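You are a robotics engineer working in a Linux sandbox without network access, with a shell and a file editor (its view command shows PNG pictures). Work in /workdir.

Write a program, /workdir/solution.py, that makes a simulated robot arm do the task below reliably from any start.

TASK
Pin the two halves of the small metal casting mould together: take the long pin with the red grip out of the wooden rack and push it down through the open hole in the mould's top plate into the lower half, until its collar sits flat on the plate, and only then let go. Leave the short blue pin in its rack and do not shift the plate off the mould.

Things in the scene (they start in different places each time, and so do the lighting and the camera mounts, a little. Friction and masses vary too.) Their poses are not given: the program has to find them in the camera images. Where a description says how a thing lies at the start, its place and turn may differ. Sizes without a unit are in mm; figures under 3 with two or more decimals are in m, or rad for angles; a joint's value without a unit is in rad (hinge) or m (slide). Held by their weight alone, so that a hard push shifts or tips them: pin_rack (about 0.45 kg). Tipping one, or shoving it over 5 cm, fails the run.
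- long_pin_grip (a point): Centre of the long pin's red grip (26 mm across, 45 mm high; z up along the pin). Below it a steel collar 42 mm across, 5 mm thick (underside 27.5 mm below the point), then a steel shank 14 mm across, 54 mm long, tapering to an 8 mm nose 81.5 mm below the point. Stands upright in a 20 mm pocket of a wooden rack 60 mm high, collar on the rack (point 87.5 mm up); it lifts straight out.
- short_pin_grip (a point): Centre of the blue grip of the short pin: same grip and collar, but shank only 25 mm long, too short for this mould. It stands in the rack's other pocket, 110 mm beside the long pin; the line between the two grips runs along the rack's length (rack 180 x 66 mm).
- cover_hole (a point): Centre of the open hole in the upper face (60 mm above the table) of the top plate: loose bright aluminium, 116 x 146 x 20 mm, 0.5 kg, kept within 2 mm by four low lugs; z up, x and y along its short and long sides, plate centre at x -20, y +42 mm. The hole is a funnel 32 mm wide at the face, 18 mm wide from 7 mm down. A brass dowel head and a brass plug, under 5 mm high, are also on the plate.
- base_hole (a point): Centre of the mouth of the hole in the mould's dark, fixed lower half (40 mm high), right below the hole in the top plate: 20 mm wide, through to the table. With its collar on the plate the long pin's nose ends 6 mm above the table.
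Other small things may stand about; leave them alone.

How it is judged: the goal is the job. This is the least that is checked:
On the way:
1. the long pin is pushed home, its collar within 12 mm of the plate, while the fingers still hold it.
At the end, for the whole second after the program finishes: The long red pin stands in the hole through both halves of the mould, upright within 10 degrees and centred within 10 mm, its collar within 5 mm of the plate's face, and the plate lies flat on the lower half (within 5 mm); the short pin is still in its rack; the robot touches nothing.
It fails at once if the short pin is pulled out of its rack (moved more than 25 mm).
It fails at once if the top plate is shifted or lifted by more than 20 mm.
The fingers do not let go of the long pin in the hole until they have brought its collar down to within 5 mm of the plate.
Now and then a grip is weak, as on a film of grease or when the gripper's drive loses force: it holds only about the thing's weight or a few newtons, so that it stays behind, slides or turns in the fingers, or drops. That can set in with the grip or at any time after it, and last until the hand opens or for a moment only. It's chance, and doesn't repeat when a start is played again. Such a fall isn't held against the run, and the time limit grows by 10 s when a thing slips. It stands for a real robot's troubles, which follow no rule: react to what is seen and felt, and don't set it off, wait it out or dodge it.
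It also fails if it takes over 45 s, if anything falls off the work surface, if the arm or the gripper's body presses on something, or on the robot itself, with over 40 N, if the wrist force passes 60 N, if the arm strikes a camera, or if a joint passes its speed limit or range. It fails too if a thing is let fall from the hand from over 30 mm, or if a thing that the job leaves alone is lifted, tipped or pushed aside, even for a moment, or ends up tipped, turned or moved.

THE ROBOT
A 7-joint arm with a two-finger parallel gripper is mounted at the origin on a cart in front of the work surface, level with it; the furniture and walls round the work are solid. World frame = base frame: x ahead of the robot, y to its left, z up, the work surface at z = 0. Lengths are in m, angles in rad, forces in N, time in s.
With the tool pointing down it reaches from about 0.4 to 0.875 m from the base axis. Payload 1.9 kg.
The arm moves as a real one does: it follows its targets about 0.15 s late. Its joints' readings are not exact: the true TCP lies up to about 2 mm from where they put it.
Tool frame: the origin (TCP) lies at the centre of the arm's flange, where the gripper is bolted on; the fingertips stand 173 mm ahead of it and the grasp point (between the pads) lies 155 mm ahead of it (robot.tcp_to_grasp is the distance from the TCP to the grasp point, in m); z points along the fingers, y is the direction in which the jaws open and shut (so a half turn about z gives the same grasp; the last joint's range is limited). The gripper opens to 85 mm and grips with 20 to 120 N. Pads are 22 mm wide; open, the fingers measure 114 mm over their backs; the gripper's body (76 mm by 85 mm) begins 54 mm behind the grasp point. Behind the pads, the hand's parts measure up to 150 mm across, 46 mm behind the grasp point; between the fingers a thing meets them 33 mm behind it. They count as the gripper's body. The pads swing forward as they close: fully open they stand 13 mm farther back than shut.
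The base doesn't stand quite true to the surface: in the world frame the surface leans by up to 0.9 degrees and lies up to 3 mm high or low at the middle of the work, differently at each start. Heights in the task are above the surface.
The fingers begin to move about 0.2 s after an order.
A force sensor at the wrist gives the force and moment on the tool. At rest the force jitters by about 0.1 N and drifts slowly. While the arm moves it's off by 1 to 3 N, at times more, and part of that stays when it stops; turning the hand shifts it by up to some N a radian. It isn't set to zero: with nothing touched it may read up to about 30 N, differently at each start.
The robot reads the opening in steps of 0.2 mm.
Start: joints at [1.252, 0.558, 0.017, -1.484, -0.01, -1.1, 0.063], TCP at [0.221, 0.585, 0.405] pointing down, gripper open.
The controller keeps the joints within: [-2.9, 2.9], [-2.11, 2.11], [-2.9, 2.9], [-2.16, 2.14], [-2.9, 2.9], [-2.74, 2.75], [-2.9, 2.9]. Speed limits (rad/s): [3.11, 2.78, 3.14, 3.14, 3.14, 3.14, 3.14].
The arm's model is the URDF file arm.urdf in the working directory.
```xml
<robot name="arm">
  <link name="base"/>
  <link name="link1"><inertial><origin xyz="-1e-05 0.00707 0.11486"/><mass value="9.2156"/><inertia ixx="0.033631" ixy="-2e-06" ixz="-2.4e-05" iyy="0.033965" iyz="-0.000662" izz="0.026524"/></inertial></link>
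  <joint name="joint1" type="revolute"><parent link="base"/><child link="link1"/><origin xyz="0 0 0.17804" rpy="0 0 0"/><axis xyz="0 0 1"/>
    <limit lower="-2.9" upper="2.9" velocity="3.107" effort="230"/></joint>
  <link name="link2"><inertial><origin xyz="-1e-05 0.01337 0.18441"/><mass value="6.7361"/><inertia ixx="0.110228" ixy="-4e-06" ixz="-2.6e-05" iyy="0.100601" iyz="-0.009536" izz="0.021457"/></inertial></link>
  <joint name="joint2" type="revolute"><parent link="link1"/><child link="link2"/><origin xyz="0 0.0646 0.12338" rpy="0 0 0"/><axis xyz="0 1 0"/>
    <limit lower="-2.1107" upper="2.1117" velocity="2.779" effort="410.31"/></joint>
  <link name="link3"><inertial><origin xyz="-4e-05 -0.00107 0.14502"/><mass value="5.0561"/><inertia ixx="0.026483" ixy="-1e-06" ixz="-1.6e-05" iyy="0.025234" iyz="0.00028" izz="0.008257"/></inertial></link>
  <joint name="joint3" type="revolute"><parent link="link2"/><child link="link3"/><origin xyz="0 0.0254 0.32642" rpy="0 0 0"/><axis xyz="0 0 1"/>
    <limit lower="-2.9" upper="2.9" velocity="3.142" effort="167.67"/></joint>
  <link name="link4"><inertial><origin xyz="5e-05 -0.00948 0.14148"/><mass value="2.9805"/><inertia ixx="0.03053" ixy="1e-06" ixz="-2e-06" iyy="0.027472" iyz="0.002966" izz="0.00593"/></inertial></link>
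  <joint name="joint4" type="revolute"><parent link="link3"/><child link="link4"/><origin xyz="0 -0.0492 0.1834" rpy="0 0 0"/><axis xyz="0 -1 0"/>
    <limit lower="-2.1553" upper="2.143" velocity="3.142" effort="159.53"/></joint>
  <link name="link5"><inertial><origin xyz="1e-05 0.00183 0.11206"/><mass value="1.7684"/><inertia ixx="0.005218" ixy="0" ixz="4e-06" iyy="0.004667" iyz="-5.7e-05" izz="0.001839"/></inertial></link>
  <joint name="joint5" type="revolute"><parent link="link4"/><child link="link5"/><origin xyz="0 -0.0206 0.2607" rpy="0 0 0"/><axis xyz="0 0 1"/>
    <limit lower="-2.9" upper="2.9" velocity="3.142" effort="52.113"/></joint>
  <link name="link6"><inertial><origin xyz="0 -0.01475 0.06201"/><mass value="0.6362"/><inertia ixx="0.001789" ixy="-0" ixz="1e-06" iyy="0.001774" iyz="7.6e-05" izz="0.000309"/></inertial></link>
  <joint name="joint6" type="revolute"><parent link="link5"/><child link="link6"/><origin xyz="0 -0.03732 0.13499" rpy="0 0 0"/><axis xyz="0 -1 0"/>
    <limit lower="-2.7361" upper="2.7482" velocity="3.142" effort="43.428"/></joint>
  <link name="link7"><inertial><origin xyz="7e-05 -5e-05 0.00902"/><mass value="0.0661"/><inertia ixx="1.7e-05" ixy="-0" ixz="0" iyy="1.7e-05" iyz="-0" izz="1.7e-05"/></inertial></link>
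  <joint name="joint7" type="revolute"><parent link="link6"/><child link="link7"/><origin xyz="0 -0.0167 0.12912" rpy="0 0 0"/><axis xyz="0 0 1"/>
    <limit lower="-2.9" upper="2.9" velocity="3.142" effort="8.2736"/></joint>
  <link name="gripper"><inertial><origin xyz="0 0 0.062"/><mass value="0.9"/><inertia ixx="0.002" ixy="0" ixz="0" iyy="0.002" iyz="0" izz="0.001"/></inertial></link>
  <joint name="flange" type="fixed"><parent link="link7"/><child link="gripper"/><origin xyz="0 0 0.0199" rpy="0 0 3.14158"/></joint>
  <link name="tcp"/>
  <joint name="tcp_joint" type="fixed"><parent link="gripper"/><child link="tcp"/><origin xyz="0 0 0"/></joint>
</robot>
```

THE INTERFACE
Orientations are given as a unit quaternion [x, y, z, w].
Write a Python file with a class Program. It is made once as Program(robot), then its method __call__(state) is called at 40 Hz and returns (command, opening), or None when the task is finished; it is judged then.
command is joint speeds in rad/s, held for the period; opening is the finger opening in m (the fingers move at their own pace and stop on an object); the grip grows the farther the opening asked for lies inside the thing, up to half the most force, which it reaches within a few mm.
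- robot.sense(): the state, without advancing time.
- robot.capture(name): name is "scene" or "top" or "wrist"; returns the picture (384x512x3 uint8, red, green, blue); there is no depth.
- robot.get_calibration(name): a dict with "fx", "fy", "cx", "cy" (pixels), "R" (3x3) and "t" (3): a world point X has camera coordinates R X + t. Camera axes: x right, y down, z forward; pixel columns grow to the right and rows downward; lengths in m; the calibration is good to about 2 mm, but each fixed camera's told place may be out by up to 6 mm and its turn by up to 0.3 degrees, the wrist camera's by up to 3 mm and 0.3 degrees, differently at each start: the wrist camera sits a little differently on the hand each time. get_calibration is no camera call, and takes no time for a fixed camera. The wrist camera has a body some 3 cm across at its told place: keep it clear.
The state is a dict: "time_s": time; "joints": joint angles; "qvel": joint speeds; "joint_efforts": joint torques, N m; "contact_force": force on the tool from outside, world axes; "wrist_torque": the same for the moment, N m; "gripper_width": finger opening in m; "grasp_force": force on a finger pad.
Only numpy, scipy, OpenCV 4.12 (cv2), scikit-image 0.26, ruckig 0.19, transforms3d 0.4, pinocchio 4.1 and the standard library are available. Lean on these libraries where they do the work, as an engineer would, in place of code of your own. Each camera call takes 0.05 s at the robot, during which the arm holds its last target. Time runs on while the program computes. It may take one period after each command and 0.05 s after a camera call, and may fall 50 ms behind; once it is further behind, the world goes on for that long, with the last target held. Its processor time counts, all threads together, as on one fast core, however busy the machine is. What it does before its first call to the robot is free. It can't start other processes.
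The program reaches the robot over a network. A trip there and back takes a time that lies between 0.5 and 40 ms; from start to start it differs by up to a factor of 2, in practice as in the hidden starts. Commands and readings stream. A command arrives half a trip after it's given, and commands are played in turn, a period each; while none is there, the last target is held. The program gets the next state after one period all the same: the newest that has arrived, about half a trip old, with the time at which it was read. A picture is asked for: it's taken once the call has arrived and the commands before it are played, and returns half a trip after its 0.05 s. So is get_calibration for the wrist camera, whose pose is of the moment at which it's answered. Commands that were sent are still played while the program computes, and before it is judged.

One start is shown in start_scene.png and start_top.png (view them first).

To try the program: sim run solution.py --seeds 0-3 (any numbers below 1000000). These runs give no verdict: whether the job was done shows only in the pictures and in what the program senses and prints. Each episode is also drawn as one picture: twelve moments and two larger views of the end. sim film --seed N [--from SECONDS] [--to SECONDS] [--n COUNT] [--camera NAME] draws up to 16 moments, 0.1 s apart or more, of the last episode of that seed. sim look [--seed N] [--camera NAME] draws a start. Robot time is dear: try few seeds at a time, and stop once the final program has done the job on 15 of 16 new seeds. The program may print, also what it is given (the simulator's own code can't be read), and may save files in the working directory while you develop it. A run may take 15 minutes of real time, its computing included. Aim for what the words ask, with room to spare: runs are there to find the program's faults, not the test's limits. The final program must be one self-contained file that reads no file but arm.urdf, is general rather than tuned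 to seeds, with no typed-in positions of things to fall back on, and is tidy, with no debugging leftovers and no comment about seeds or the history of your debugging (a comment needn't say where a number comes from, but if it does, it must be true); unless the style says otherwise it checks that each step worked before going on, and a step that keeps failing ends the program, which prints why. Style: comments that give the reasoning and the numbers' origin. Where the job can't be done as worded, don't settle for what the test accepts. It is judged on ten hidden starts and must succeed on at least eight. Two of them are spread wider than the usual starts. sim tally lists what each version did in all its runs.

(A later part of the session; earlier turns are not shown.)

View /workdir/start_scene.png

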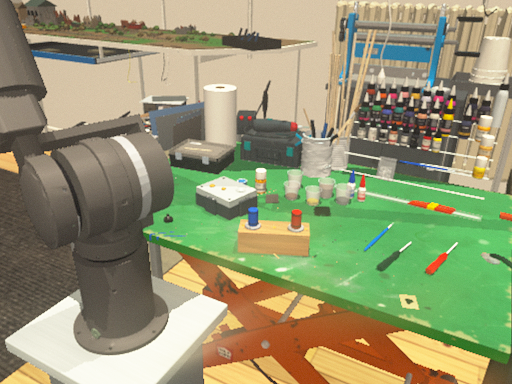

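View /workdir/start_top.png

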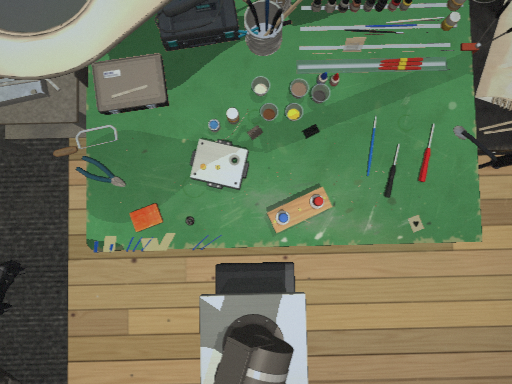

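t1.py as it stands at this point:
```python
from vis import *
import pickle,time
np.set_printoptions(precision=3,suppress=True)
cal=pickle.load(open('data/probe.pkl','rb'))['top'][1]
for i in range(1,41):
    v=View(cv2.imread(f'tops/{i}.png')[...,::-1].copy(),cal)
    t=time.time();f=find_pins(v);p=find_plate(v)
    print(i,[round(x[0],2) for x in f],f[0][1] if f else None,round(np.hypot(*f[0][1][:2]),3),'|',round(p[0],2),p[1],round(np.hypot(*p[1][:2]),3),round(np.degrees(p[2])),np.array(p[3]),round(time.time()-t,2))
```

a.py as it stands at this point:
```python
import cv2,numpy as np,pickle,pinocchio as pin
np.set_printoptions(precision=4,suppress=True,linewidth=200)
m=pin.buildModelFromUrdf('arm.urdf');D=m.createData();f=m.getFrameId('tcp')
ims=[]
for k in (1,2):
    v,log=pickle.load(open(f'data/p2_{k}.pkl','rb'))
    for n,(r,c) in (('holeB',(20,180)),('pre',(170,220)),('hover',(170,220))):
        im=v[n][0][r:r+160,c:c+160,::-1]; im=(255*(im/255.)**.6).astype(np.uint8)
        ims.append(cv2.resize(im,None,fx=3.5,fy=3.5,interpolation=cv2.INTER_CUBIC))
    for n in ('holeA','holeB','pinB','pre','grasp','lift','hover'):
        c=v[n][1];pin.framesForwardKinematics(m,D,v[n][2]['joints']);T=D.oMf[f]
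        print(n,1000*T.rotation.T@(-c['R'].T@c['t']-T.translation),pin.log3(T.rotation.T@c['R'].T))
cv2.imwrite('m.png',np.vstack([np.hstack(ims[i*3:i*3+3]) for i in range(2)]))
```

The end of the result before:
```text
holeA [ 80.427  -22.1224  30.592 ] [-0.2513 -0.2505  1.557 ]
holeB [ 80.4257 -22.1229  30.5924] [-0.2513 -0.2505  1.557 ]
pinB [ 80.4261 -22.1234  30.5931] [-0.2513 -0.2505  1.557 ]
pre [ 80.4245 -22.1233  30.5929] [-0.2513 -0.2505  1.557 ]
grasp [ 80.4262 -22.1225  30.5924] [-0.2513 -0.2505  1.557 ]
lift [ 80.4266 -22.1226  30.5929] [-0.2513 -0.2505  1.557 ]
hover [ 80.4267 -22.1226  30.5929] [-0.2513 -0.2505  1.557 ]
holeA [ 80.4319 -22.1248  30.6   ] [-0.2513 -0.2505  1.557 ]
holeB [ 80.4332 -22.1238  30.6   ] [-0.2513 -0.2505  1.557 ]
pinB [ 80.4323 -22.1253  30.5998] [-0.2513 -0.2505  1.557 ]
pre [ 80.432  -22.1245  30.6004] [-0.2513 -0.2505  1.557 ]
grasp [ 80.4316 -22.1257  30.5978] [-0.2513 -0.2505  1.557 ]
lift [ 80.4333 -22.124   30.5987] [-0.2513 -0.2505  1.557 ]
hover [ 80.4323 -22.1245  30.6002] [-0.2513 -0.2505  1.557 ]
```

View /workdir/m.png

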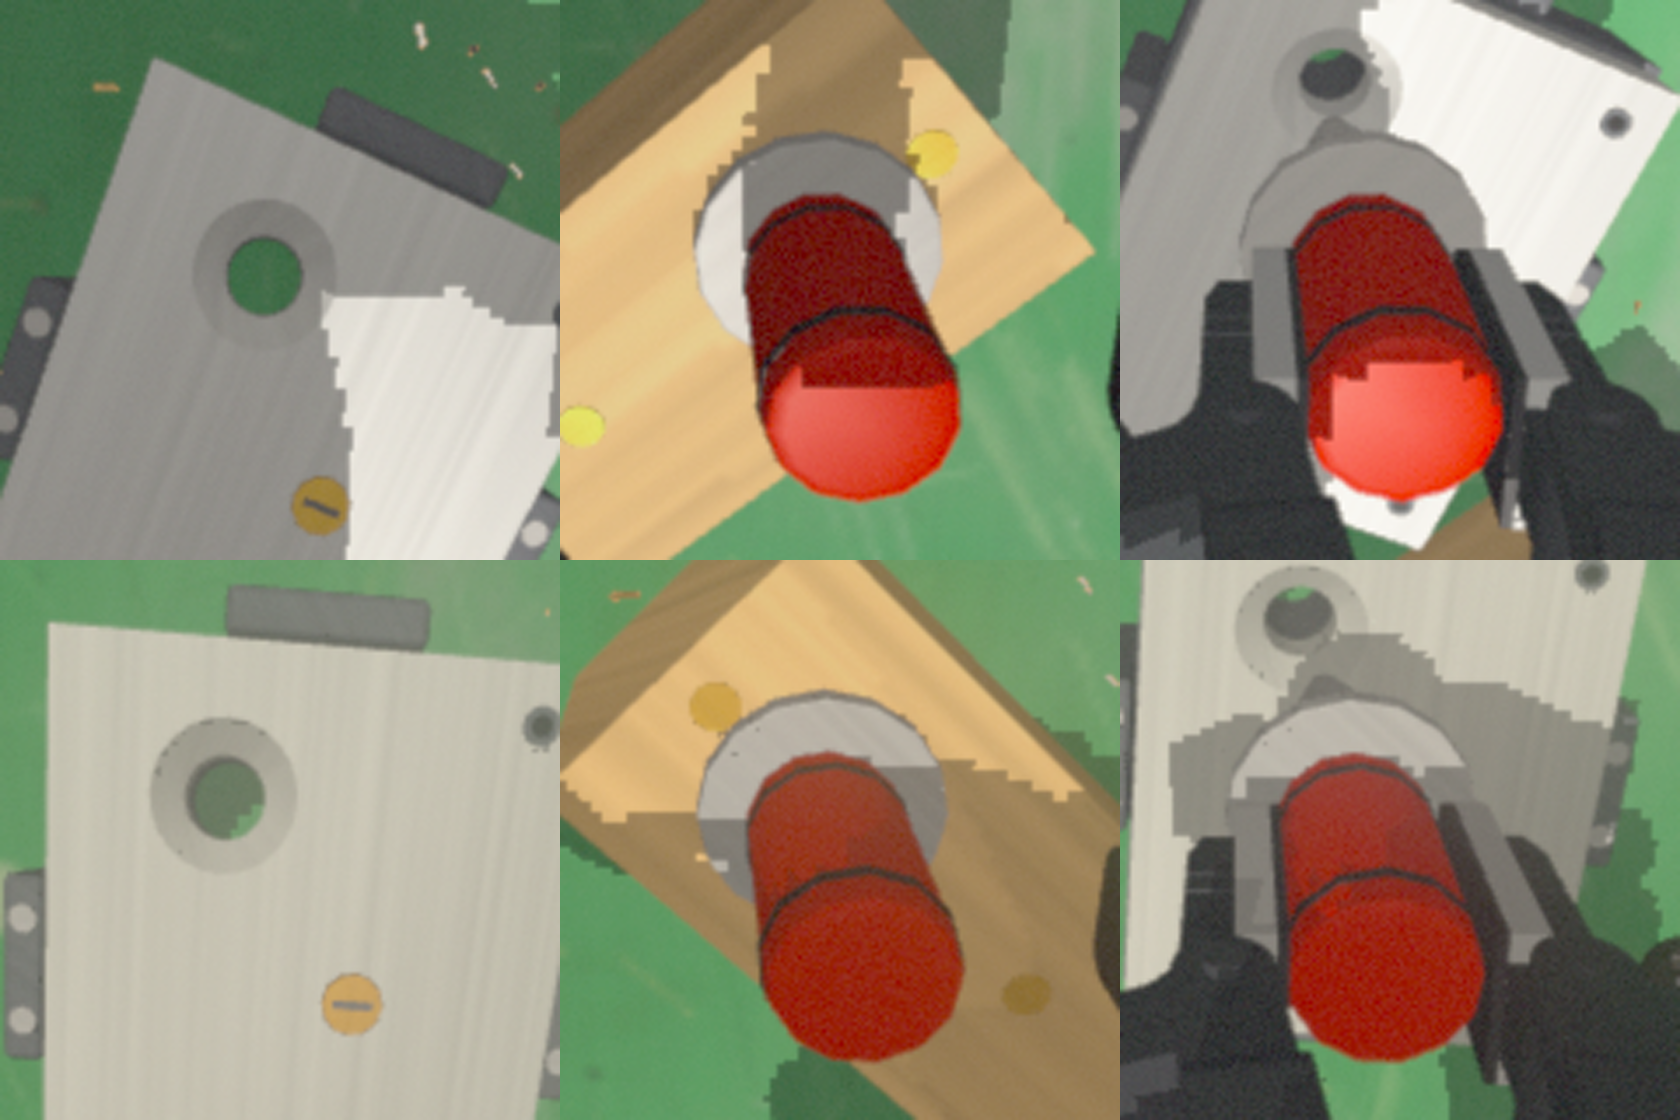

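```bash
cd /workdir; cat > solution.py <<'E'
"""Pin the halves of the casting mould together with the long red pin.

The top camera finds the rack and the mould roughly. The wrist camera then measures the hole and
the pin by fitting their known outlines to the picture, and keeps measuring how the pin sits in the
fingers, so that a slip is seen and allowed for. The pin goes in under force control and is let go
only when its collar is both felt and seen to be down. A pin that falls is looked for and picked up.

Lengths are in m. Sizes of the things and of the hand are those of the task description. The "hand
frame" is the tool frame moved forward to the grasp point.
"""
from collections import namedtuple

import cv2
import numpy as np
import pinocchio
import ruckig
from scipy.interpolate import CubicSpline
from scipy.optimize import least_squares

cv2.setNumThreads(1)  # all threads' processor time is charged, so more of them gain nothing

DT = 0.025
UP = np.array([0.0, 0.0, 1.0])

# The pin's parts as cylinders: (radius, lower end, upper end), measured from the grip's centre.
GRIP = (0.013, -0.0225, 0.0225)
COLLAR = (0.021, -0.0275, -0.0225)
SHANK = (0.007, -0.066, -0.0275)  # only the stretch that is safely above the taper
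GRIP_TO_COLLAR = 0.0275
SHANK_LENGTH = 0.054
PIN_SPACING = 0.110
RACK_HALF = np.array([0.090, 0.033])
FACE_Z = 0.060  # the rack's top and the plate's face are equally high
PLATE_HALF = np.array([0.058, 0.073])
HOLE_IN_PLATE = np.array([0.020, -0.042])
FUNNEL_RADIUS = 0.016
BORE_RADIUS, BORE_DEPTH = 0.009, 0.007

FINGERTIP = 0.018  # ahead of the grasp point
FINGER_THICKNESS = 0.0145  # (114 - 85) / 2
PAD_HALF = 0.011
OPEN = 0.056  # 15 mm of room each side of the grip, and less bulk than fully open
SHUT = 0.015  # far enough inside the 26 mm grip for the full 60 N
EMPTY = 0.019  # fingers closer than this hold nothing
GRASP_ABOVE_CENTRE = 0.003  # keeps the fingertips 7 mm off the collar

TRAVEL_Z = 0.215  # grasp point height at which the nose clears the blue pin's top by 20 mm
LOOK_Z = 0.175  # grasp point height for close views: the fingertips clear the pins by over 40 mm
MIN_RADIUS = 0.45  # pointing down at work height, the elbow is near its stop inside this

Pin = namedtuple("Pin", "centre axis")  # the grip's centre; unit vector from nose to grip
Plate = namedtuple("Plate", "hole yaw")  # the hole's centre in the face; turn of the plate's x axis


class Failure(Exception):
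    """A step failed for good; the program ends."""


class Lost(Exception):
    """The pin isn't in the fingers and has to be found and picked up again."""


def unit(v):
    return v / np.linalg.norm(v, axis=-1, keepdims=True)


def angle_between(a, b):
    return np.arccos(np.clip(a @ b, -1.0, 1.0))


def turn(axis, angle):
    return pinocchio.exp3(np.asarray(axis, float) * angle)


def across(axis):
    """Two unit vectors square to axis and to each other; the first is level."""
    first = unit(np.cross(UP, axis)) if abs(axis[2]) < 0.9 else unit(np.cross([0, 1.0, 0], axis))
    return first, np.cross(axis, first)


def moved(pose, pin):
    return Pin(pose.act(pin.centre), pose.rotation @ pin.axis)


def box_points(low, high, step):
    """A lattice that fills a box, corners included."""
    ticks = [np.linspace(a, b, 1 + int(np.ceil((b - a) / step))) for a, b in zip(low, high)]
    return np.stack(np.meshgrid(*ticks), -1).reshape(-1, 3)


def finger_points(width):
    one = box_points([-PAD_HALF, width / 2, -0.030],
                     [PAD_HALF, width / 2 + FINGER_THICKNESS, FINGERTIP], 0.012)
    return one, one * [1, -1, 1]


# ---------------------------------------------------------------------------------------- vision

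class View:
    """A picture with its camera's pose; `hidden` lists point sets whose hulls cover part of it."""

    def __init__(self, image, K, pose, hidden=()):
        self.image = image.astype(np.float32)
        self.K, self.pose, self.hidden = K, pose, hidden
        self.eye = pose.translation.copy()
        self.matrix = K @ pose.rotation.T

    def project(self, points):
        p = (points - self.eye) @ self.matrix.T
        return p[..., :2] / p[..., 2:]

    def ray(self, pixel):
        return unit(np.linalg.solve(self.matrix, [pixel[0], pixel[1], 1.0]))

    def on_plane(self, pixel, z):
        ray = self.ray(pixel)
        return self.eye + ray * (z - self.eye[2]) / ray[2]

    def pixel_size(self, point):
        return (self.matrix @ (point - self.eye))[2] / self.K[0, 0]

    def sample(self, pixels, layer=None):
        """Values at a 2-d array of pixel positions; zero outside the picture."""
        return cv2.remap(self.image if layer is None else layer, pixels.astype(np.float32), None,
                         cv2.INTER_LINEAR)

    def covered(self, pixels, solids):
        """Which pixels lie in, or within 2 px of, the outline of one of these convex solids."""
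        inside = np.zeros(len(pixels), bool)
        for points in solids:
            hull = cv2.convexHull(self.project(points).astype(np.float32))
            inside |= [cv2.pointPolygonTest(hull, (u, v), True) > -2 for u, v in pixels.tolist()]
        return inside


def read_calibration(cal):
    K = np.array([[cal["fx"], 0, cal["cx"]], [0, cal["fy"], cal["cy"]], [0, 0, 1.0]])
    return K, pinocchio.SE3(np.asarray(cal["R"], float), np.asarray(cal["t"], float)).inverse()


# Colours are judged by ratios, because hard shadows fall across everything.
def is_red(c):
    r, g, b = np.moveaxis(c, -1, 0)
    return (r - np.maximum(g, b) > 0.4 * (r + 10)) & (r - g > 0.7 * (r - b))  # 2nd: not wood


def is_blue(c):
    return c[..., 2] - c[..., :2].max(-1) > 0.2 * (c[..., 2] + 10)


def is_metal(c):
    return (np.ptp(c, axis=-1) < 0.3 * c.max(-1)) & (c.max(-1) > 35)


def blobs(view, mask, z, least, most):
    """(place at height z, pixels) of the patches that cover least..most times a grip's end face."""
    _, labels, stats, centres = cv2.connectedComponentsWithStats(mask.astype(np.uint8))
    found = []
    for i in 1 + np.flatnonzero(stats[1:, cv2.CC_STAT_AREA] > 8):
        place = view.on_plane(centres[i], z)
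        area = stats[i, cv2.CC_STAT_AREA] * view.pixel_size(place) ** 2
        if least < area / (np.pi * GRIP[0] ** 2) < most:
            found.append((place, np.argwhere(labels == i)[:, ::-1].astype(float)))
    return found


def red_mask(view):
    """Red pixels, with the two thin dark rings round the grip closed over."""
    kernel = cv2.getStructuringElement(cv2.MORPH_ELLIPSE, (7, 7))
    mask = cv2.medianBlur(is_red(view.image).astype(np.uint8), 3)
    return cv2.morphologyEx(mask, cv2.MORPH_CLOSE, kernel)


def find_rack(top):
    """Rough places of the red and the blue grip: the pair 110 mm apart with wood between."""
    z = FACE_Z + GRIP_TO_COLLAR + 0.015  # from above, it's mostly the grips' tops that show
    best, pair = 0.5, None
    blues = blobs(top, is_blue(top.image), z, 0.3, 3.0)
    for red, _ in blobs(top, is_red(top.image), z, 0.3, 3.0):
        for blue, _ in blues:
            misfit = abs(np.linalg.norm(blue - red) - PIN_SPACING)
            if misfit > 0.015:
                continue
            between = (red + blue) / 2 * [1, 1, 0] + box_points(
                [-0.016, -0.016, FACE_Z], [0.016, 0.016, FACE_Z], 0.004)
            r, g, b = top.sample(top.project(between)[None])[0].T
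            score = np.mean((r > 0.9 * g) & (r > 1.2 * b)) - 10 * misfit
            if score > best:
                best, pair = score, (red, blue)
    return pair


def find_plate(top):
    """Rough pose of the plate: the grey 116 x 146 rectangle that's brighter than all 4 surrounds."""
    step = 0.003  # about one pixel of the top camera
    layers = np.dstack([is_metal(top.image), np.log(top.image.min(-1) + 10)]).astype(np.float32)
    reach = 0.5  # searched all round the middle of the arm's range
    grid = box_points([-reach, -reach, FACE_Z], [reach, reach, FACE_Z], step)
    grid = grid.reshape(-1, round(np.sqrt(len(grid))), 3)
    nx, ny = np.round(PLATE_HALF / step).astype(int)
    best, centre, yaw = 0.15, None, None  # the plate scores about 0.3 to 0.65
    for angle in np.radians(np.arange(-90, 90, 6)):
        points = grid @ turn(UP, angle).T + [0.6, 0, 0]
        metal, light = cv2.split(top.sample(top.project(points), layers))
        sides = []
        for axis, half, strip in ((1, nx, (1, 2 * ny - 5)), (0, ny, (2 * nx - 5, 1))):
            mean = cv2.blur(light, strip)
            sides += [np.roll(mean, s * (half - 2), axis) - np.roll(mean, s * (half + 2), axis)
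                      for s in (1, -1)]
        score = np.clip(np.min(sides, 0), 0, 1) * cv2.blur(metal, (2 * nx - 1, 2 * ny - 1)) ** 2
        _, peak, _, (i, j) = cv2.minMaxLoc(cv2.blur(score, (3, 3)))
        if peak > best:
            best, centre, yaw = peak, points[j, i], angle
    if centre is None:
        return None

    # The rectangle leaves two places for the hole. The wrong one has the brass plug.
    def brassiness(plate):
        patch = plate.hole + box_points([-0.012, -0.012, 0], [0.012, 0.012, 0], 0.002)
        c = top.sample(top.project(patch)[None])[0]
        return np.mean((2 * c[:, 0] - c[:, 1] - c[:, 2]) / (c.max(-1) + 10))

    return min((Plate(centre + turn(UP, a)[:, :2] @ HOLE_IN_PLATE, a) for a in (yaw, yaw + np.pi)),
               key=brassiness)


# What the colours just inside and just outside each kind of edge must be.
def plate_edge(inner, outer):
    return is_metal(inner) & (inner.min(-1) > 1.15 * outer.min(-1))


def bore_edge(inner, outer):
    return plate_edge(outer, inner)


def funnel_edge(inner, outer):
    return is_metal(inner) & is_metal(outer)


def grip_edge(inner, outer):
    return is_red(inner) & ~is_red(outer)


def steel_edge(inner, outer):
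    return ~is_red(inner) & ~is_red(outer)


def match_edges(view, points, outward, kind, reach):
    """Look for an edge within `reach` px of each outline point, along the outline's normal.

    Returns which points found one, where (pixels), and the normals in the picture.
    """
    pixels = view.project(points)
    normals = unit(view.project(points + 1e-4 * outward) - pixels)
    offsets = np.arange(-reach - 2, reach + 2.1, 0.5)
    profile = view.sample(pixels[:, None] + offsets[:, None] * normals[:, None])
    inner, outer = profile[:, :-8], profile[:, 8:]
    slope = np.linalg.norm(profile[:, 2:] - profile[:, :-2], axis=-1)
    before, here, after = slope[:, 2:-4], slope[:, 3:-3], slope[:, 4:-2]
    contrast = here / (np.linalg.norm(inner + outer, axis=-1) / 2 + 30)
    offsets = offsets[4:-4]
    # Contrast is capped so that a shadow's edge can't outbid a fainter, nearer true edge.
    merit = np.minimum(contrast, 0.25) * np.exp(-(offsets / reach) ** 2)
    merit *= (here >= before) & (here > after) & (contrast > 0.04) & kind(inner, outer)
    at = np.arange(len(points)), merit.argmax(1)
    bend = np.maximum(2 * here[at] - before[at] - after[at], 1e-6)
    shift = offsets[at[1]] + 0.25 * (after[at] - before[at]) / bend  # the parabola's peak
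    height, width = view.image.shape[:2]
    margin = reach + 3
    found = (merit[at] > 0) & np.all((pixels > margin) & (pixels < [width - margin, height - margin]), 1)
    found &= ~view.covered(pixels, view.hidden)
    return found, (pixels + shift[:, None] * normals)[found], normals[found]


def fit_outline(views, outline, place, prior, x, reaches):
    """Fit parameters x so that a thing's outline lies on the edges in the pictures.

    outline(view, x) lists (points, outward, kind) in the thing's own frame; place(view, x) is that
    frame; prior(x) gives further residuals, in standard deviations. Returns x and, for each kind
    of edge, how many points lie within 1 px of one.
    """
    for reach in reaches:
        matches = []
        for view in views:
            frame = place(view, x)
            for points, outward, kind in outline(view, x):
                if len(points):
                    found, pixels, normals = match_edges(
                        view, points @ frame.rotation.T + frame.translation,
                        outward @ frame.rotation.T, kind, reach)
                    matches.append((view, points[found], pixels, normals, kind))

        def errors(x):
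            frames = {view: place(view, x) for view in views}
            return [np.sum(normals * (view.project(points @ frames[view].rotation.T
                                                   + frames[view].translation) - pixels), 1)
                    for view, points, pixels, normals, _ in matches]

        def residuals(x):
            e = np.concatenate(errors(x))
            scale = reach / 4  # Cauchy loss on the edges only: some matches are to other things
            return np.r_[np.sign(e) * scale * np.sqrt(np.log1p((e / scale) ** 2)), prior(x)]

        x = least_squares(residuals, x, x_scale="jac", ftol=1e-3, max_nfev=12).x
    support = {}
    for match, e in zip(matches, errors(x)):
        support[match[4]] = support.get(match[4], 0) + int(np.sum(np.abs(e) < 1))
    return x, support


def ring(radius, z, count):
    a = np.linspace(0, 2 * np.pi, count, endpoint=False)
    outward = np.c_[np.cos(a), np.sin(a), 0 * a]
    return radius * outward + z * UP, outward


def fit_plate(views, rough):
    """The plate's pose from wrist views, and the sideways error of that camera's told place.

    The views are a half turn of the hand apart, so that the camera's error shifts the plate in
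    opposite directions and can be told from the plate's place. Returns None if the fit is poor.
    """
    def place(view, x):
        error = view.pose.rotation[:, :2] @ x[4:6] * [1, 1, 0]
        return pinocchio.SE3(turn(UP, x[3]), x[:3] - error)

    def outline(view, x):
        eye = place(view, x).actInv(view.eye)
        parts = [(*ring(FUNNEL_RADIUS, 0, 40), funnel_edge),
                 (*ring(BORE_RADIUS, -BORE_DEPTH, 24), bore_edge)]
        for outward in np.array([[1.0, 0, 0], [-1, 0, 0], [0, 1, 0], [0, -1, 0]]):
            along = np.cross(UP, outward)
            middle = outward * np.r_[PLATE_HALF, 0] - np.r_[HOLE_IN_PLATE, 0]
            if (eye - middle) @ outward < 0:  # otherwise the plate's side shows and blurs the edge
                points = middle + np.outer(np.linspace(-0.95, 0.95, 40), along * np.r_[PLATE_HALF, 0])
                parts.append((points, np.tile(outward, (40, 1)), plate_edge))
        return parts

    def prior(x):
        return np.r_[(x[2] - FACE_Z) / 0.005, x[4:6] / 0.003]

    # The top camera may be 14 mm out (6 mm and 0.3 degrees at 1.4 m), too far for edge matching,
    # so first try a lattice of poses for the most edge contrast.
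    x = np.r_[rough.hole, rough.yaw, 0, 0]
    shifts = box_points([-0.024, -0.024, 0], [0.024, 0.024, 0], 0.002)
    yaws = rough.yaw + np.radians(np.arange(-10, 10.1, 2))
    score = np.zeros((len(yaws), len(shifts)))
    for view in views:
        light = cv2.blur(np.log(view.image.min(-1) + 10), (5, 5))
        sides = [part for part in outline(view, x) if part[2] is plate_edge]
        points, outward = (np.vstack([part[i][::3] for part in sides]) for i in (0, 1))
        for row, yaw in zip(score, yaws):
            inner, outer = (view.sample(view.project(
                rough.hole + shifts[:, None] + (points + s * outward) @ turn(UP, yaw).T), light)
                for s in (-0.005, 0.005))
            row += np.sum(np.clip(inner - outer, 0, 0.7) * (outer > 0), 1)
    i, j = np.unravel_index(score.argmax(), score.shape)
    x[:4] = *(rough.hole + shifts[j]), yaws[i]

    x, support = fit_outline(views, outline, place, prior, x, (10, 6, 3, 2))
    if support.get(plate_edge, 0) < 80 or support[funnel_edge] + support[bore_edge] < 40:
        return None
    return Plate(x[:3], x[3]), views[0].pose.rotation[:, :2] @ x[4:6] * [1, 1, 0]


def pin_frame(pin, x):
    """The frame of `pin` shifted by x[:3] and tilted by x[3:]."""
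    base = np.column_stack([*across(pin.axis), pin.axis])
    return lambda x: pinocchio.SE3(base @ pinocchio.exp3(np.array([x[3], x[4], 0])), pin.centre + x[:3])


def cylinder_points(part):
    return np.vstack([ring(part[0], z, 32)[0] for z in part[1:]])


def cylinder_outline(part, eye):
    """Points on a cylinder's silhouette as seen from eye, with outward directions."""
    radius, low, high = part
    facing = unit(eye * [1, 1, 0] + 1e-9)
    limit = radius / max(np.hypot(*eye[:2]), 1e-6)
    points, outward = [], []
    for z, end_shows in ((low, eye[2] < low), (high, eye[2] > high)):
        rim, radial = ring(radius, z, 48)
        keep = (radial @ facing > limit) != end_shows  # exactly one of the two faces there shows
        normal = unit(np.cross(np.cross(UP, radial), rim - eye))
        normal *= np.sign(np.sum(normal * (rim - (low + high) / 2 * UP), 1))[:, None]
        points.append(rim[keep])
        outward.append(normal[keep])
    if limit < 1:
        heights = np.arange(low + 0.002, high, 0.003)
        for side in (1, -1):
            radial = turn(UP, side * np.arccos(limit)) @ facing
            points.append(radius * radial + np.outer(heights, UP))
            outward.append(np.tile(radial, (len(heights), 1)))
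    return np.vstack(points), np.vstack(outward)


def fit_pin(views, patches, guess, prior):
    """The pin's pose from the red patch in each view, refined on the grip's and the steel's edges.

    prior(pin) gives residuals for what is known besides. Returns the pin and the edge support.
    """
    frame = pin_frame(guess, None)

    def pin_at(x):
        f = frame(x)
        return Pin(f.translation.copy(), f.rotation[:, 2].copy())

    # First match how far each patch extends in 24 directions, which works from far off.
    directions = ring(1, 0, 24)[1][:, :2]
    extents = [(patch @ directions.T).max(0) + 0.3 for patch in patches]
    grip = cylinder_points(GRIP)

    def residuals(x):
        f = frame(x)
        solid = grip @ f.rotation.T + f.translation
        return np.concatenate([(view.project(solid) @ directions.T).max(0) - extent
                               for view, extent in zip(views, extents)] + [prior(pin_at(x))])

    x = least_squares(residuals, np.zeros(5), x_scale=[1e-3] * 3 + [0.03] * 2, loss="soft_l1",
                      ftol=1e-3, max_nfev=25).x

    def outline(view, x):
        f = frame(x)
        eye = f.actInv(view.eye)
        parts = []
        for part, kind, others in ((GRIP, grip_edge, [COLLAR] if eye[2] < COLLAR[2] else []),
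                                   (COLLAR, steel_edge, [GRIP, SHANK]),
                                   (SHANK, steel_edge, [GRIP, COLLAR])):
            points, outward = cylinder_outline(part, eye)
            keep = ~view.covered(view.project(points @ f.rotation.T + f.translation),
                                 [cylinder_points(o) @ f.rotation.T + f.translation for o in others])
            if part is SHANK:
                keep &= points[:, 2] > SHANK[1]  # its lower end is no real edge
            parts.append((points[keep], outward[keep], kind))
        return parts

    x, support = fit_outline(views, outline, lambda _, x: frame(x), lambda x: prior(pin_at(x)),
                             x, (4, 2))
    return pin_at(x), support
E
cat > t2.py <<'E'
from solution import *
import pickle,time
np.set_printoptions(precision=4,suppress=True,linewidth=200)
cal=pickle.load(open('data/probe.pkl','rb'))['top'][1]
import sys
if len(sys.argv)>1:
  for i in range(1,41):
    v=View(cv2.imread(f'tops/{i}.png')[...,::-1].copy(),*read_calibration(cal))
    t=time.time();f=find_rack(v);p=find_plate(v); print(i,f[0],p.hole,round(np.degrees(p.yaw)),round(time.time()-t,2))
m=pinocchio.buildModelFromUrdf('arm.urdf');D=m.createData();f=m.getFrameId('tcp')
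def hand(q):
    pinocchio.framesForwardKinematics(m,D,q); return D.oMf[f]*pinocchio.SE3(np.eye(3),UP*.1547)
for k in (1,2):
    v,log=pickle.load(open(f'data/p2_{k}.pkl','rb'))
    def V(n,e=np.zeros(3)):
        K,P=read_calibration(v[n][1]); H=hand(v[n][2]['joints']); M=H.inverse()*P; M.translation=M.translation+e
        fp=finger_points(v[n][2]['gripper_width'])
        return View(v[n][0],K,H*M,[x@H.rotation.T+H.translation for x in fp]),View(v[n][0],K,M,fp),H
    top=View(v['top'][0],*read_calibration(v['top'][1])); rough=find_plate(top); red,blue=find_rack(top)
    t=time.time(); a=V('holeA'); plate,e=fit_plate([a[0],V('holeB')[0]],rough); e=a[2].rotation.T@e; print(rough,plate,e,time.time()-t)
    def patch(view,c):
        return min(blobs(view,red_mask(view),c[2],.4,5),key=lambda b:np.linalg.norm(b[0]-c))[1]
    w=V('pinB',e)[0]; g=Pin(red*[1,1,0]+UP*.0875,UP)
    t=time.time(); p,s=fit_pin([w],[patch(w,g.centre)],g,lambda p:np.r_[p.axis[:2]/.01,(p.centre[2]-.0875)/.004]); print('rack',p,list(s.values()),time.time()-t)
    w2=V('pre',e)[0]
    print('two',fit_pin([w,w2],[patch(w,g.centre),patch(w2,g.centre)],g,lambda p:np.zeros(0))[0])
    print('pre',fit_pin([w2],[patch(w2,g.centre)],g,lambda p:np.zeros(0))[0])
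    for n in ('pre','grasp','lift','hover'):
        _,w,H=V(n,e); g=Pin(np.zeros(3),-UP)
        t=time.time();p,s=fit_pin([w],[patch(w,g.centre)],g,lambda p:np.r_[p.centre[1]/.001,p.axis[1]/.01]); print(n,p,moved(H,p).centre,list(s.values()),time.time()-t)
E
python t2.py 1
```

```text
1 [ 0.5726 -0.2358  0.1025] [0.5242 0.0628 0.06  ] 0 0.58
2 [ 0.4631 -0.0364  0.1025] [ 0.5591 -0.2146  0.06  ] -24 0.43
3 [ 0.506  -0.1283  0.1025] [0.536  0.0774 0.06  ] -18 0.43
4 [0.4    0.0056 0.1025] [ 0.4965 -0.2089  0.06  ] -18 0.43
5 [ 0.5481 -0.0922  0.1025] [0.4602 0.0196 0.06  ] -24 0.5
6 [0.4533 0.0735 0.1025] [ 0.4826 -0.1588  0.06  ] -12 0.44
7 [ 0.5054 -0.1133  0.1025] [0.4444 0.0107 0.06  ] 6 0.58
8 [0.4074 0.2396 0.1025] [ 0.4797 -0.2192  0.06  ] -6 0.4
9 [ 0.5491 -0.2358  0.1025] [0.5176 0.1148 0.06  ] 18 0.57
10 [0.4203 0.082  0.1025] [ 0.5869 -0.2436  0.06  ] 18 0.45
11 [0.4728 0.1517 0.1025] [ 0.4071 -0.2911  0.06  ] -24 0.42
12 [ 0.5123 -0.1478  0.1025] [0.4852 0.0904 0.06  ] -24 0.45
13 [ 0.469  -0.0825  0.1025] [0.5455 0.0774 0.06  ] -18 0.55
14 [ 0.4087 -0.1049  0.1025] [0.5736 0.1267 0.06  ] 18 0.53
15 [0.4154 0.1085 0.1025] [ 0.3949 -0.3669  0.06  ] -6 0.51
16 [ 0.4578 -0.0826  0.1025] [0.4446 0.17   0.06  ] 24 0.44
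17 [0.4882 0.0634 0.1025] [ 0.5261 -0.276   0.06  ] 12 0.56
18 [ 0.4365 -0.2667  0.1025] [0.4942 0.052  0.06  ] 6 0.48
19 [ 0.5443 -0.283   0.1025] [0.4883 0.0149 0.06  ] 0 0.51
20 [ 0.4556 -0.1941  0.1025] [0.4358 0.1921 0.06  ] 18 0.47
21 [0.5252 0.1587 0.1025] [ 0.4445 -0.1996  0.06  ] -24 0.4
22 [ 0.4546 -0.2147  0.1025] [0.523  0.0264 0.06  ] 12 0.49
23 [0.5228 0.1479 0.1025] [ 0.4781 -0.1588  0.06  ] -18 0.43
24 [ 0.4488 -0.0756  0.1025] [0.4313 0.1429 0.06  ] -18 0.65
25 [0.5059 0.0284 0.1025] [ 0.3956 -0.368   0.06  ] 12 0.54
26 [0.4343 0.0182 0.1025] [ 0.5032 -0.2173  0.06  ] -18 0.52
27 [ 0.6046 -0.0226  0.1025] [0.4833 0.0315 0.06  ] -18 0.51
28 [0.4186 0.3351 0.1025] [ 0.5728 -0.14    0.06  ] 24 0.53
29 [ 0.4567 -0.0506  0.1025] [ 0.5248 -0.3053  0.06  ] -6 0.5
30 [0.5816 0.0844 0.1025] [ 0.4047 -0.2671  0.06  ] -24 0.46
31 [0.5713 0.0813 0.1025] [ 0.3842 -0.1821  0.06  ] -6 0.43
32 [ 0.4295 -0.1479  0.1025] [0.4832 0.2138 0.06  ] 12 0.45
33 [ 0.4461 -0.1429  0.1025] [0.5422 0.1257 0.06  ] 0 0.51
34 [0.5514 0.2204 0.1025] [ 0.5432 -0.2546  0.06  ] 18 0.46
35 [ 0.3732 -0.3049  0.1025] [0.5656 0.0737 0.06  ] 18 0.42
36 [0.4311 0.1255 0.1025] [ 0.4316 -0.2405  0.06  ] 18 0.45
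37 [ 0.3942 -0.1058  0.1025] [0.487  0.1387 0.06  ] -24 0.4
38 [0.5062 0.1035 0.1025] [ 0.475  -0.3211  0.06  ] -6 0.51
39 [ 0.5195 -0.2586  0.1025] [0.458  0.0852 0.06  ] -12 0.43
40 [ 0.3943 -0.3089  0.1025] [0.4235 0.051  0.06  ] -18 0.48
Plate(hole=array([ 0.5591, -0.2146,  0.06  ]), yaw=np.float64(-0.4188790204786391)) Plate(hole=array([ 0.5563, -0.2181,  0.0585]), yaw=np.float64(-0.3974079006031128)) [0.003  0.0013 0.    ] 0.24040484428405762
rack Pin(centre=array([ 0.459 , -0.0386,  0.083 ]), axis=array([ 0.0047, -0.0079,  1.    ])) [48, 48] 0.03989124298095703
two Pin(centre=array([ 0.4585, -0.0374,  0.0838]), axis=array([ 0.0257, -0.0676,  0.9974]))
pre Pin(centre=array([ 0.4585, -0.0375,  0.0842]), axis=array([ 0.0228, -0.0795,  0.9966]))
pre Pin(centre=array([0.0013, 0.0029, 0.0086]), axis=array([ 0.0811, -0.0181, -0.9965])) [ 0.4586 -0.0377  0.0844] [72, 24] 0.02948760986328125
grasp Pin(centre=array([0.001 , 0.0008, 0.0089]), axis=array([ 0.0759, -0.0099, -0.9971])) [ 0.4607 -0.0375  0.0841] [33, 14] 0.033698081970214844
lift Pin(centre=array([ 0.005 , -0.0001,  0.0031]), axis=array([ 0.1419, -0.0064, -0.9899])) [ 0.4611 -0.0413  0.1643] [29, 11] 0.035332441329956055
hover Pin(centre=array([ 0.005 , -0.0001,  0.003 ]), axis=array([ 0.1455, -0.0062, -0.9893])) [ 0.5587 -0.2199  0.1651] [29, 12] 0.05079936981201172
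Plate(hole=array([0.4992, 0.0527, 0.06  ]), yaw=np.float64(-0.10471975511965978)) Plate(hole=array([0.5056, 0.0445, 0.0606]), yaw=np.float64(-0.07558359323055991)) [0.0021 0.0042 0.    ] 0.2075200080871582
rack Pin(centre=array([ 0.5634, -0.2457,  0.0786]), axis=array([0.0038, 0.0009, 1.    ])) [73, 29] 0.04584789276123047
two Pin(centre=array([ 0.5618, -0.2444,  0.0847]), axis=array([ 0.0257, -0.0227,  0.9994]))
pre Pin(centre=array([ 0.5613, -0.2435,  0.0841]), axis=array([ 0.0306, -0.063 ,  0.9975]))
pre Pin(centre=array([0.0006, 0.0061, 0.0084]), axis=array([ 0.0694, -0.0192, -0.9974])) [ 0.5616 -0.244   0.0847] [70, 24] 0.02777242660522461
grasp Pin(centre=array([0.0045, 0.0005, 0.0019]), axis=array([ 0.1492, -0.0071, -0.9888])) [ 0.5672 -0.248   0.0914] [26, 18] 0.027776479721069336
lift Pin(centre=array([0.0016, 0.0011, 0.0065]), axis=array([ 0.0989, -0.0079, -0.9951])) [ 0.5662 -0.245   0.1611] [31, 20] 0.031478166580200195
hover Pin(centre=array([0.001 , 0.0012, 0.0074]), axis=array([ 0.0888, -0.0067, -0.996 ])) [0.5008 0.0524 0.1609] [27, 20] 0.030323028564453125
```

```bash
cd /workdir; cat >> t2.py <<'E'
    def draw(view,p):
        c=view.project(p.centre).astype(int)-55; c=np.maximum(c,0)
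        im=(255*(view.image[c[1]:c[1]+110,c[0]:c[0]+110,::-1]/255)**.6).astype(np.uint8); im=cv2.resize(im,None,fx=5,fy=5,interpolation=cv2.INTER_CUBIC)
        F=pin_frame(p,None)(np.zeros(5))
        for part in (GRIP,COLLAR,SHANK):
            pts,_=cylinder_outline(part,F.actInv(view.eye))
            for u in view.project(pts@F.rotation.T+F.translation): cv2.circle(im,tuple(((u-c+.5)*5).astype(int).tolist()),2,(255,255,0),-1)
        return im
    w=V('pinB',e)[0];g=Pin(red*[1,1,0]+UP*.0875,UP)
    p=fit_pin([w,w2],[patch(w,g.centre),patch(w2,g.centre)],g,lambda p:p.axis[:2]/.001)[0]; print(p)
    _,w3,H=V('lift',e); g=Pin(np.zeros(3),-UP)
    p3=fit_pin([w3],[patch(w3,g.centre)],g,lambda p:np.r_[p.centre[1]/.001,p.axis[:2]/.001])[0]; print(p3)
    out=globals().get('out',[])+[np.hstack([draw(w,p),draw(w2,p),draw(w3,p3)])]
cv2.imwrite('m.png',np.vstack(out))
E
python t2.py | tail -2
```

View /workdir/m.png

```text
Pin(centre=array([ 0.562 , -0.2449,  0.0848]), axis=array([0.0003, 0.0001, 1.    ]))
Pin(centre=array([-0.0031,  0.002 ,  0.0135]), axis=array([ 0.    , -0.0001, -1.    ]))
```

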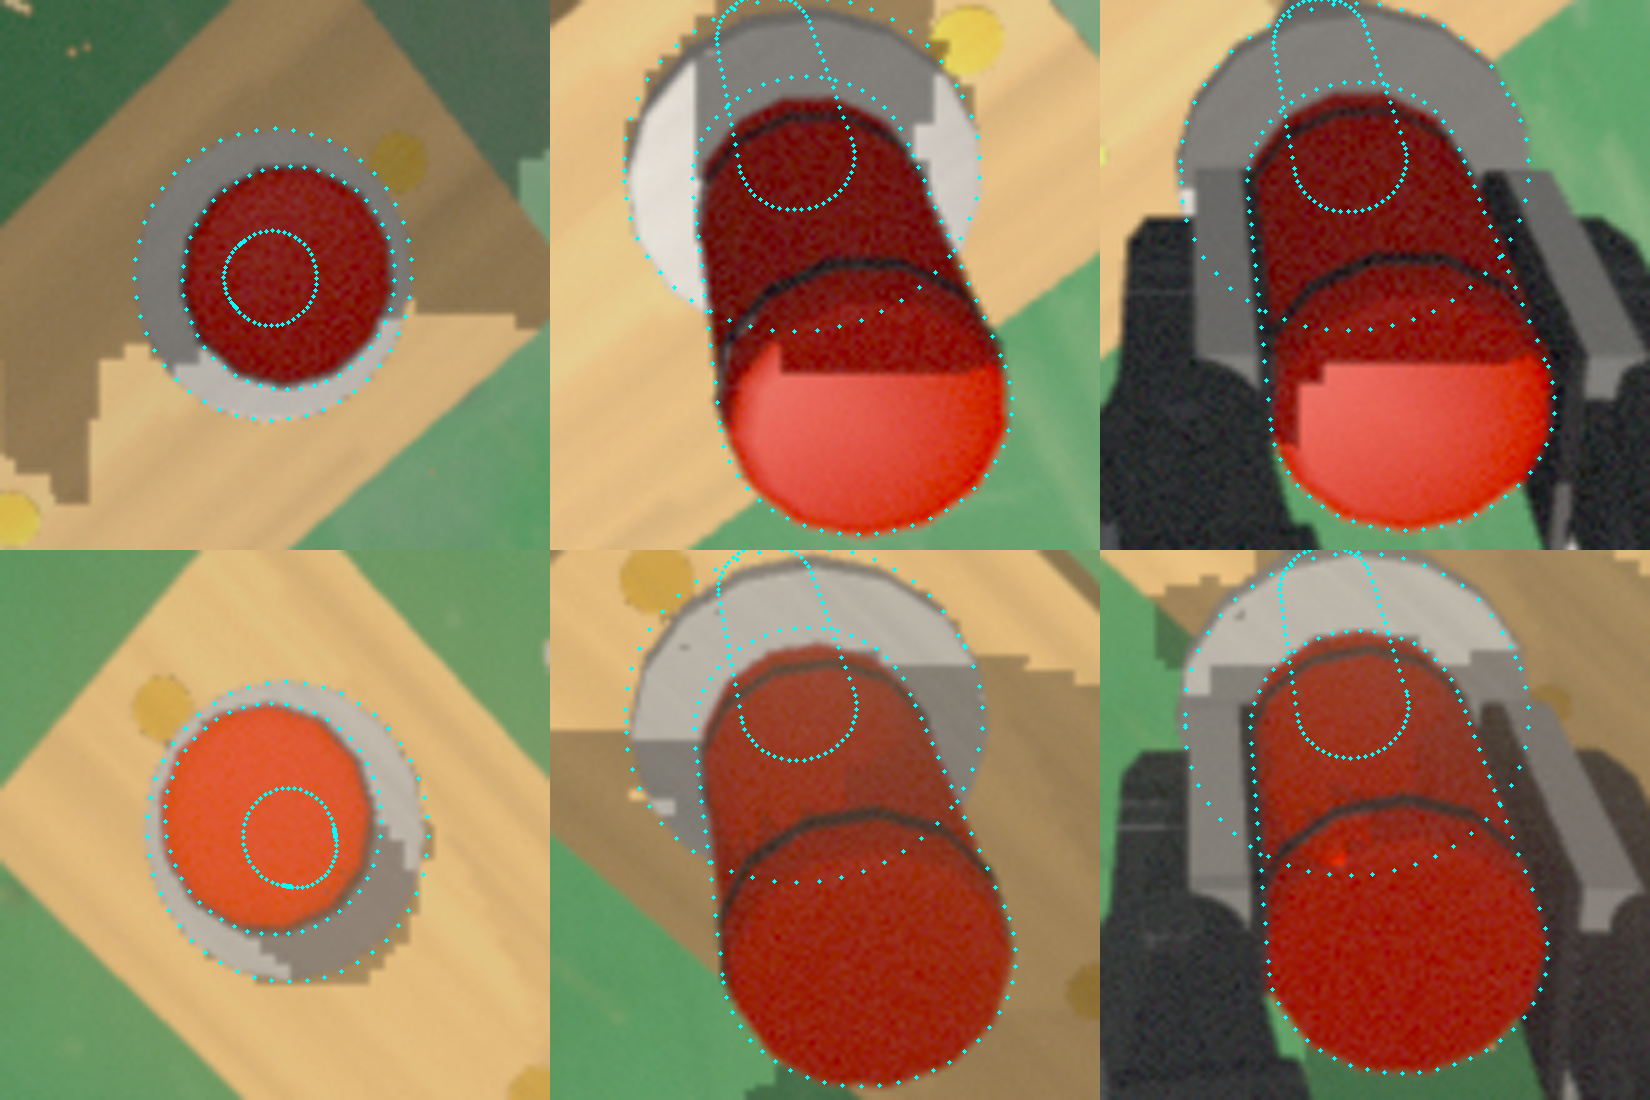

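```bash
cd /workdir; python - <<'E'
s=open('solution.py').read()
a=s.index("# The pin's parts as cylinders"); b=s.index('GRIP_TO_COLLAR')
s=s[:a]+'''# The pin's parts as (radius, height above the grip's centre) profiles. The chamfers aren't in the
# description; they were fitted to wrist pictures.
GRIP = ((0.011, -0.0225), (0.0127, -0.019), (0.0127, 0.021), (0.0115, 0.0225))
COLLAR = ((0.020, -0.0275), (0.0208, -0.0265), (0.0208, -0.0235), (0.020, -0.0225))
SHANK = ((0.004, -0.0815), (0.007, -0.0735), (0.007, -0.0275))
GRIP_RADIUS = 0.013
'''+s[b:]
s=s.replace('GRIP[0] ** 2','GRIP_RADIUS ** 2')
a=s.index('def pin_frame'); b=s.index('def fit_pin(')
s=s[:a]+'''def solid(profile):
    return np.vstack([ring(radius, z, 48)[0] for radius, z in profile])


def silhouette(view, frame, points):
    """Points every 3 px or so round a convex solid's outline, with outward directions.

    Both are in the solid's own frame.
    """
    pixels = view.project(points @ frame.rotation.T + frame.translation)
    hull = cv2.convexHull(pixels.astype(np.float32), returnPoints=False)[:, 0]
    hull = np.r_[hull, hull[0]]
    edges = np.diff(pixels[hull], axis=0)
    arc = np.r_[0, np.cumsum(np.linalg.norm(edges, axis=1))]
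    stations = np.arange(0, arc[-1], 3.0)
    tangents = unit(edges[np.searchsorted(arc, stations, "right") - 1])
    outward = (tangents[:, ::-1] * [1, -1]) @ view.pose.rotation[:, :2].T @ frame.rotation
    return np.column_stack([np.interp(stations, arc, c) for c in points[hull].T]), outward


'''+s[b:]
s=s.replace('''    frame = pin_frame(guess, None)

''','''    base = np.column_stack([*across(guess.axis), guess.axis])
    grip, collar, shank = solid(GRIP), solid(COLLAR), solid(SHANK)

    def frame(x):
        return pinocchio.SE3(base @ pinocchio.exp3(np.array([x[3], x[4], 0])), guess.centre + x[:3])

''')
s=s.replace('''    grip = cylinder_points(GRIP)

    def residuals(x):
        f = frame(x)
        solid = grip @ f.rotation.T + f.translation
        return np.concatenate([(view.project(solid)''','''
    def residuals(x):
        points = placed(frame(x), grip)
        return np.concatenate([(view.project(points)''')
a=s.index('        eye = f.actInv(view.eye)'); b=s.index('            parts.append((points[keep]')
s=s[:a]+'''        from_nose = f.actInv(view.eye)[2] < GRIP[0][1]
        parts = []
        for part, kind, others in ((grip, grip_edge, [collar] if from_nose else []),
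                                   (collar, steel_edge, [grip, shank]),
                                   (shank, steel_edge, [grip, collar])):
            points, outward = silhouette(view, f, part)
            keep = ~view.covered(view.project(placed(f, points)), [placed(f, o) for o in others])
'''+s[b:]
s=s.replace('def box_points','''def placed(pose, points):
    return points @ pose.rotation.T + pose.translation


def box_points''')
s=s.replace("view.project(points @ frame.rotation.T + frame.translation)","view.project(placed(frame, points))")
s=s.replace('''match_edges(
                        view, points @ frame.rotation.T + frame.translation,
                        outward @ frame.rotation.T, kind, reach)''','''match_edges(
                        view, placed(frame, points), outward @ frame.rotation.T, kind, reach)''')
s=s.replace('''(view.project(points @ frames[view].rotation.T
                                                   + frames[view].translation) - pixels), 1)''','''(view.project(placed(frames[view], points)) - pixels), 1)''')
open('solution.py','w').write(s)
s=open('t2.py').read()
s=s.replace("F=pin_frame(p,None)(np.zeros(5))","F=pinocchio.SE3(np.column_stack([*across(p.axis),p.axis]),p.centre)").replace("cylinder_outline(part,F.actInv(view.eye))","silhouette(view,F,solid(part))").replace("(GRIP,COLLAR,SHANK)","(GRIP,COLLAR)")
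open('t2.py','w').write(s)
E
python t2.py
```

View /workdir/m.png

```text
Plate(hole=array([ 0.5591, -0.2146,  0.06  ]), yaw=np.float64(-0.4188790204786391)) Plate(hole=array([ 0.5563, -0.2181,  0.0585]), yaw=np.float64(-0.3974079006031128)) [0.003  0.0013 0.    ] 0.2335062026977539
rack Pin(centre=array([ 0.4592, -0.0386,  0.087 ]), axis=array([ 0.0045, -0.0078,  1.    ])) [45, 59] 0.028185129165649414
two Pin(centre=array([ 0.459 , -0.0387,  0.0863]), axis=array([ 0.0039, -0.0089,  1.    ]))
pre Pin(centre=array([ 0.4591, -0.0395,  0.0873]), axis=array([ 0.0017, -0.0154,  0.9999]))
pre Pin(centre=array([0.0033, 0.0023, 0.0054]), axis=array([ 0.0181, -0.0047, -0.9998])) [ 0.4592 -0.0396  0.0875] [74, 39] 0.05398201942443848
grasp Pin(centre=array([0.0032, 0.    , 0.0054]), axis=array([ 0.027 , -0.0005, -0.9996])) [ 0.4614 -0.0397  0.0876] [34, 27] 0.04919910430908203
lift Pin(centre=array([0.003 , 0.0001, 0.0058]), axis=array([ 0.0231, -0.0013, -0.9997])) [ 0.4608 -0.0393  0.1616] [34, 31] 0.04061555862426758
hover Pin(centre=array([0.0031, 0.0001, 0.0058]), axis=array([ 0.0249, -0.0003, -0.9997])) [ 0.5586 -0.2179  0.1623] [34, 30] 0.03403520584106445
Pin(centre=array([ 0.459 , -0.0386,  0.0862]), axis=array([ 0.0001, -0.0003,  1.    ]))
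Pin(centre=array([0.002 , 0.0003, 0.0073]), axis=array([ 0.0001, -0.    , -1.    ]))
Plate(hole=array([0.4992, 0.0527, 0.06  ]), yaw=np.float64(-0.10471975511965978)) Plate(hole=array([0.5056, 0.0445, 0.0606]), yaw=np.float64(-0.07558359323055991)) [0.0021 0.0042 0.    ] 0.2220594882965088
rack Pin(centre=array([ 0.5626, -0.245 ,  0.0874]), axis=array([ 0.0053, -0.0017,  1.    ])) [41, 58] 0.025295257568359375
two Pin(centre=array([ 0.562 , -0.2453,  0.0871]), axis=array([0.0148, 0.0001, 0.9999]))
pre Pin(centre=array([ 0.562 , -0.2458,  0.0877]), axis=array([ 0.0156, -0.0089,  0.9998]))
pre Pin(centre=array([0.0026, 0.0056, 0.0051]), axis=array([ 0.0118, -0.0151, -0.9998])) [ 0.5621 -0.246   0.088 ] [79, 45] 0.027860641479492188
grasp Pin(centre=array([0.0032, 0.0006, 0.0039]), axis=array([ 0.0361, -0.003 , -0.9993])) [ 0.5671 -0.2467  0.0895] [32, 25] 0.031313419342041016
lift Pin(centre=array([0.0024, 0.0006, 0.0051]), axis=array([ 0.0195, -0.0001, -0.9998])) [ 0.5666 -0.2458  0.1625] [33, 20] 0.03285074234008789
hover Pin(centre=array([0.0024, 0.0007, 0.0051]), axis=array([ 0.019 ,  0.0012, -0.9998])) [0.5014 0.051  0.1632] [32, 15] 0.03455495834350586
Pin(centre=array([ 0.562 , -0.2452,  0.0869]), axis=array([0.0003, 0.    , 1.    ]))
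Pin(centre=array([0.0013, 0.0009, 0.0066]), axis=array([ 0.0001,  0.    , -1.    ]))
```

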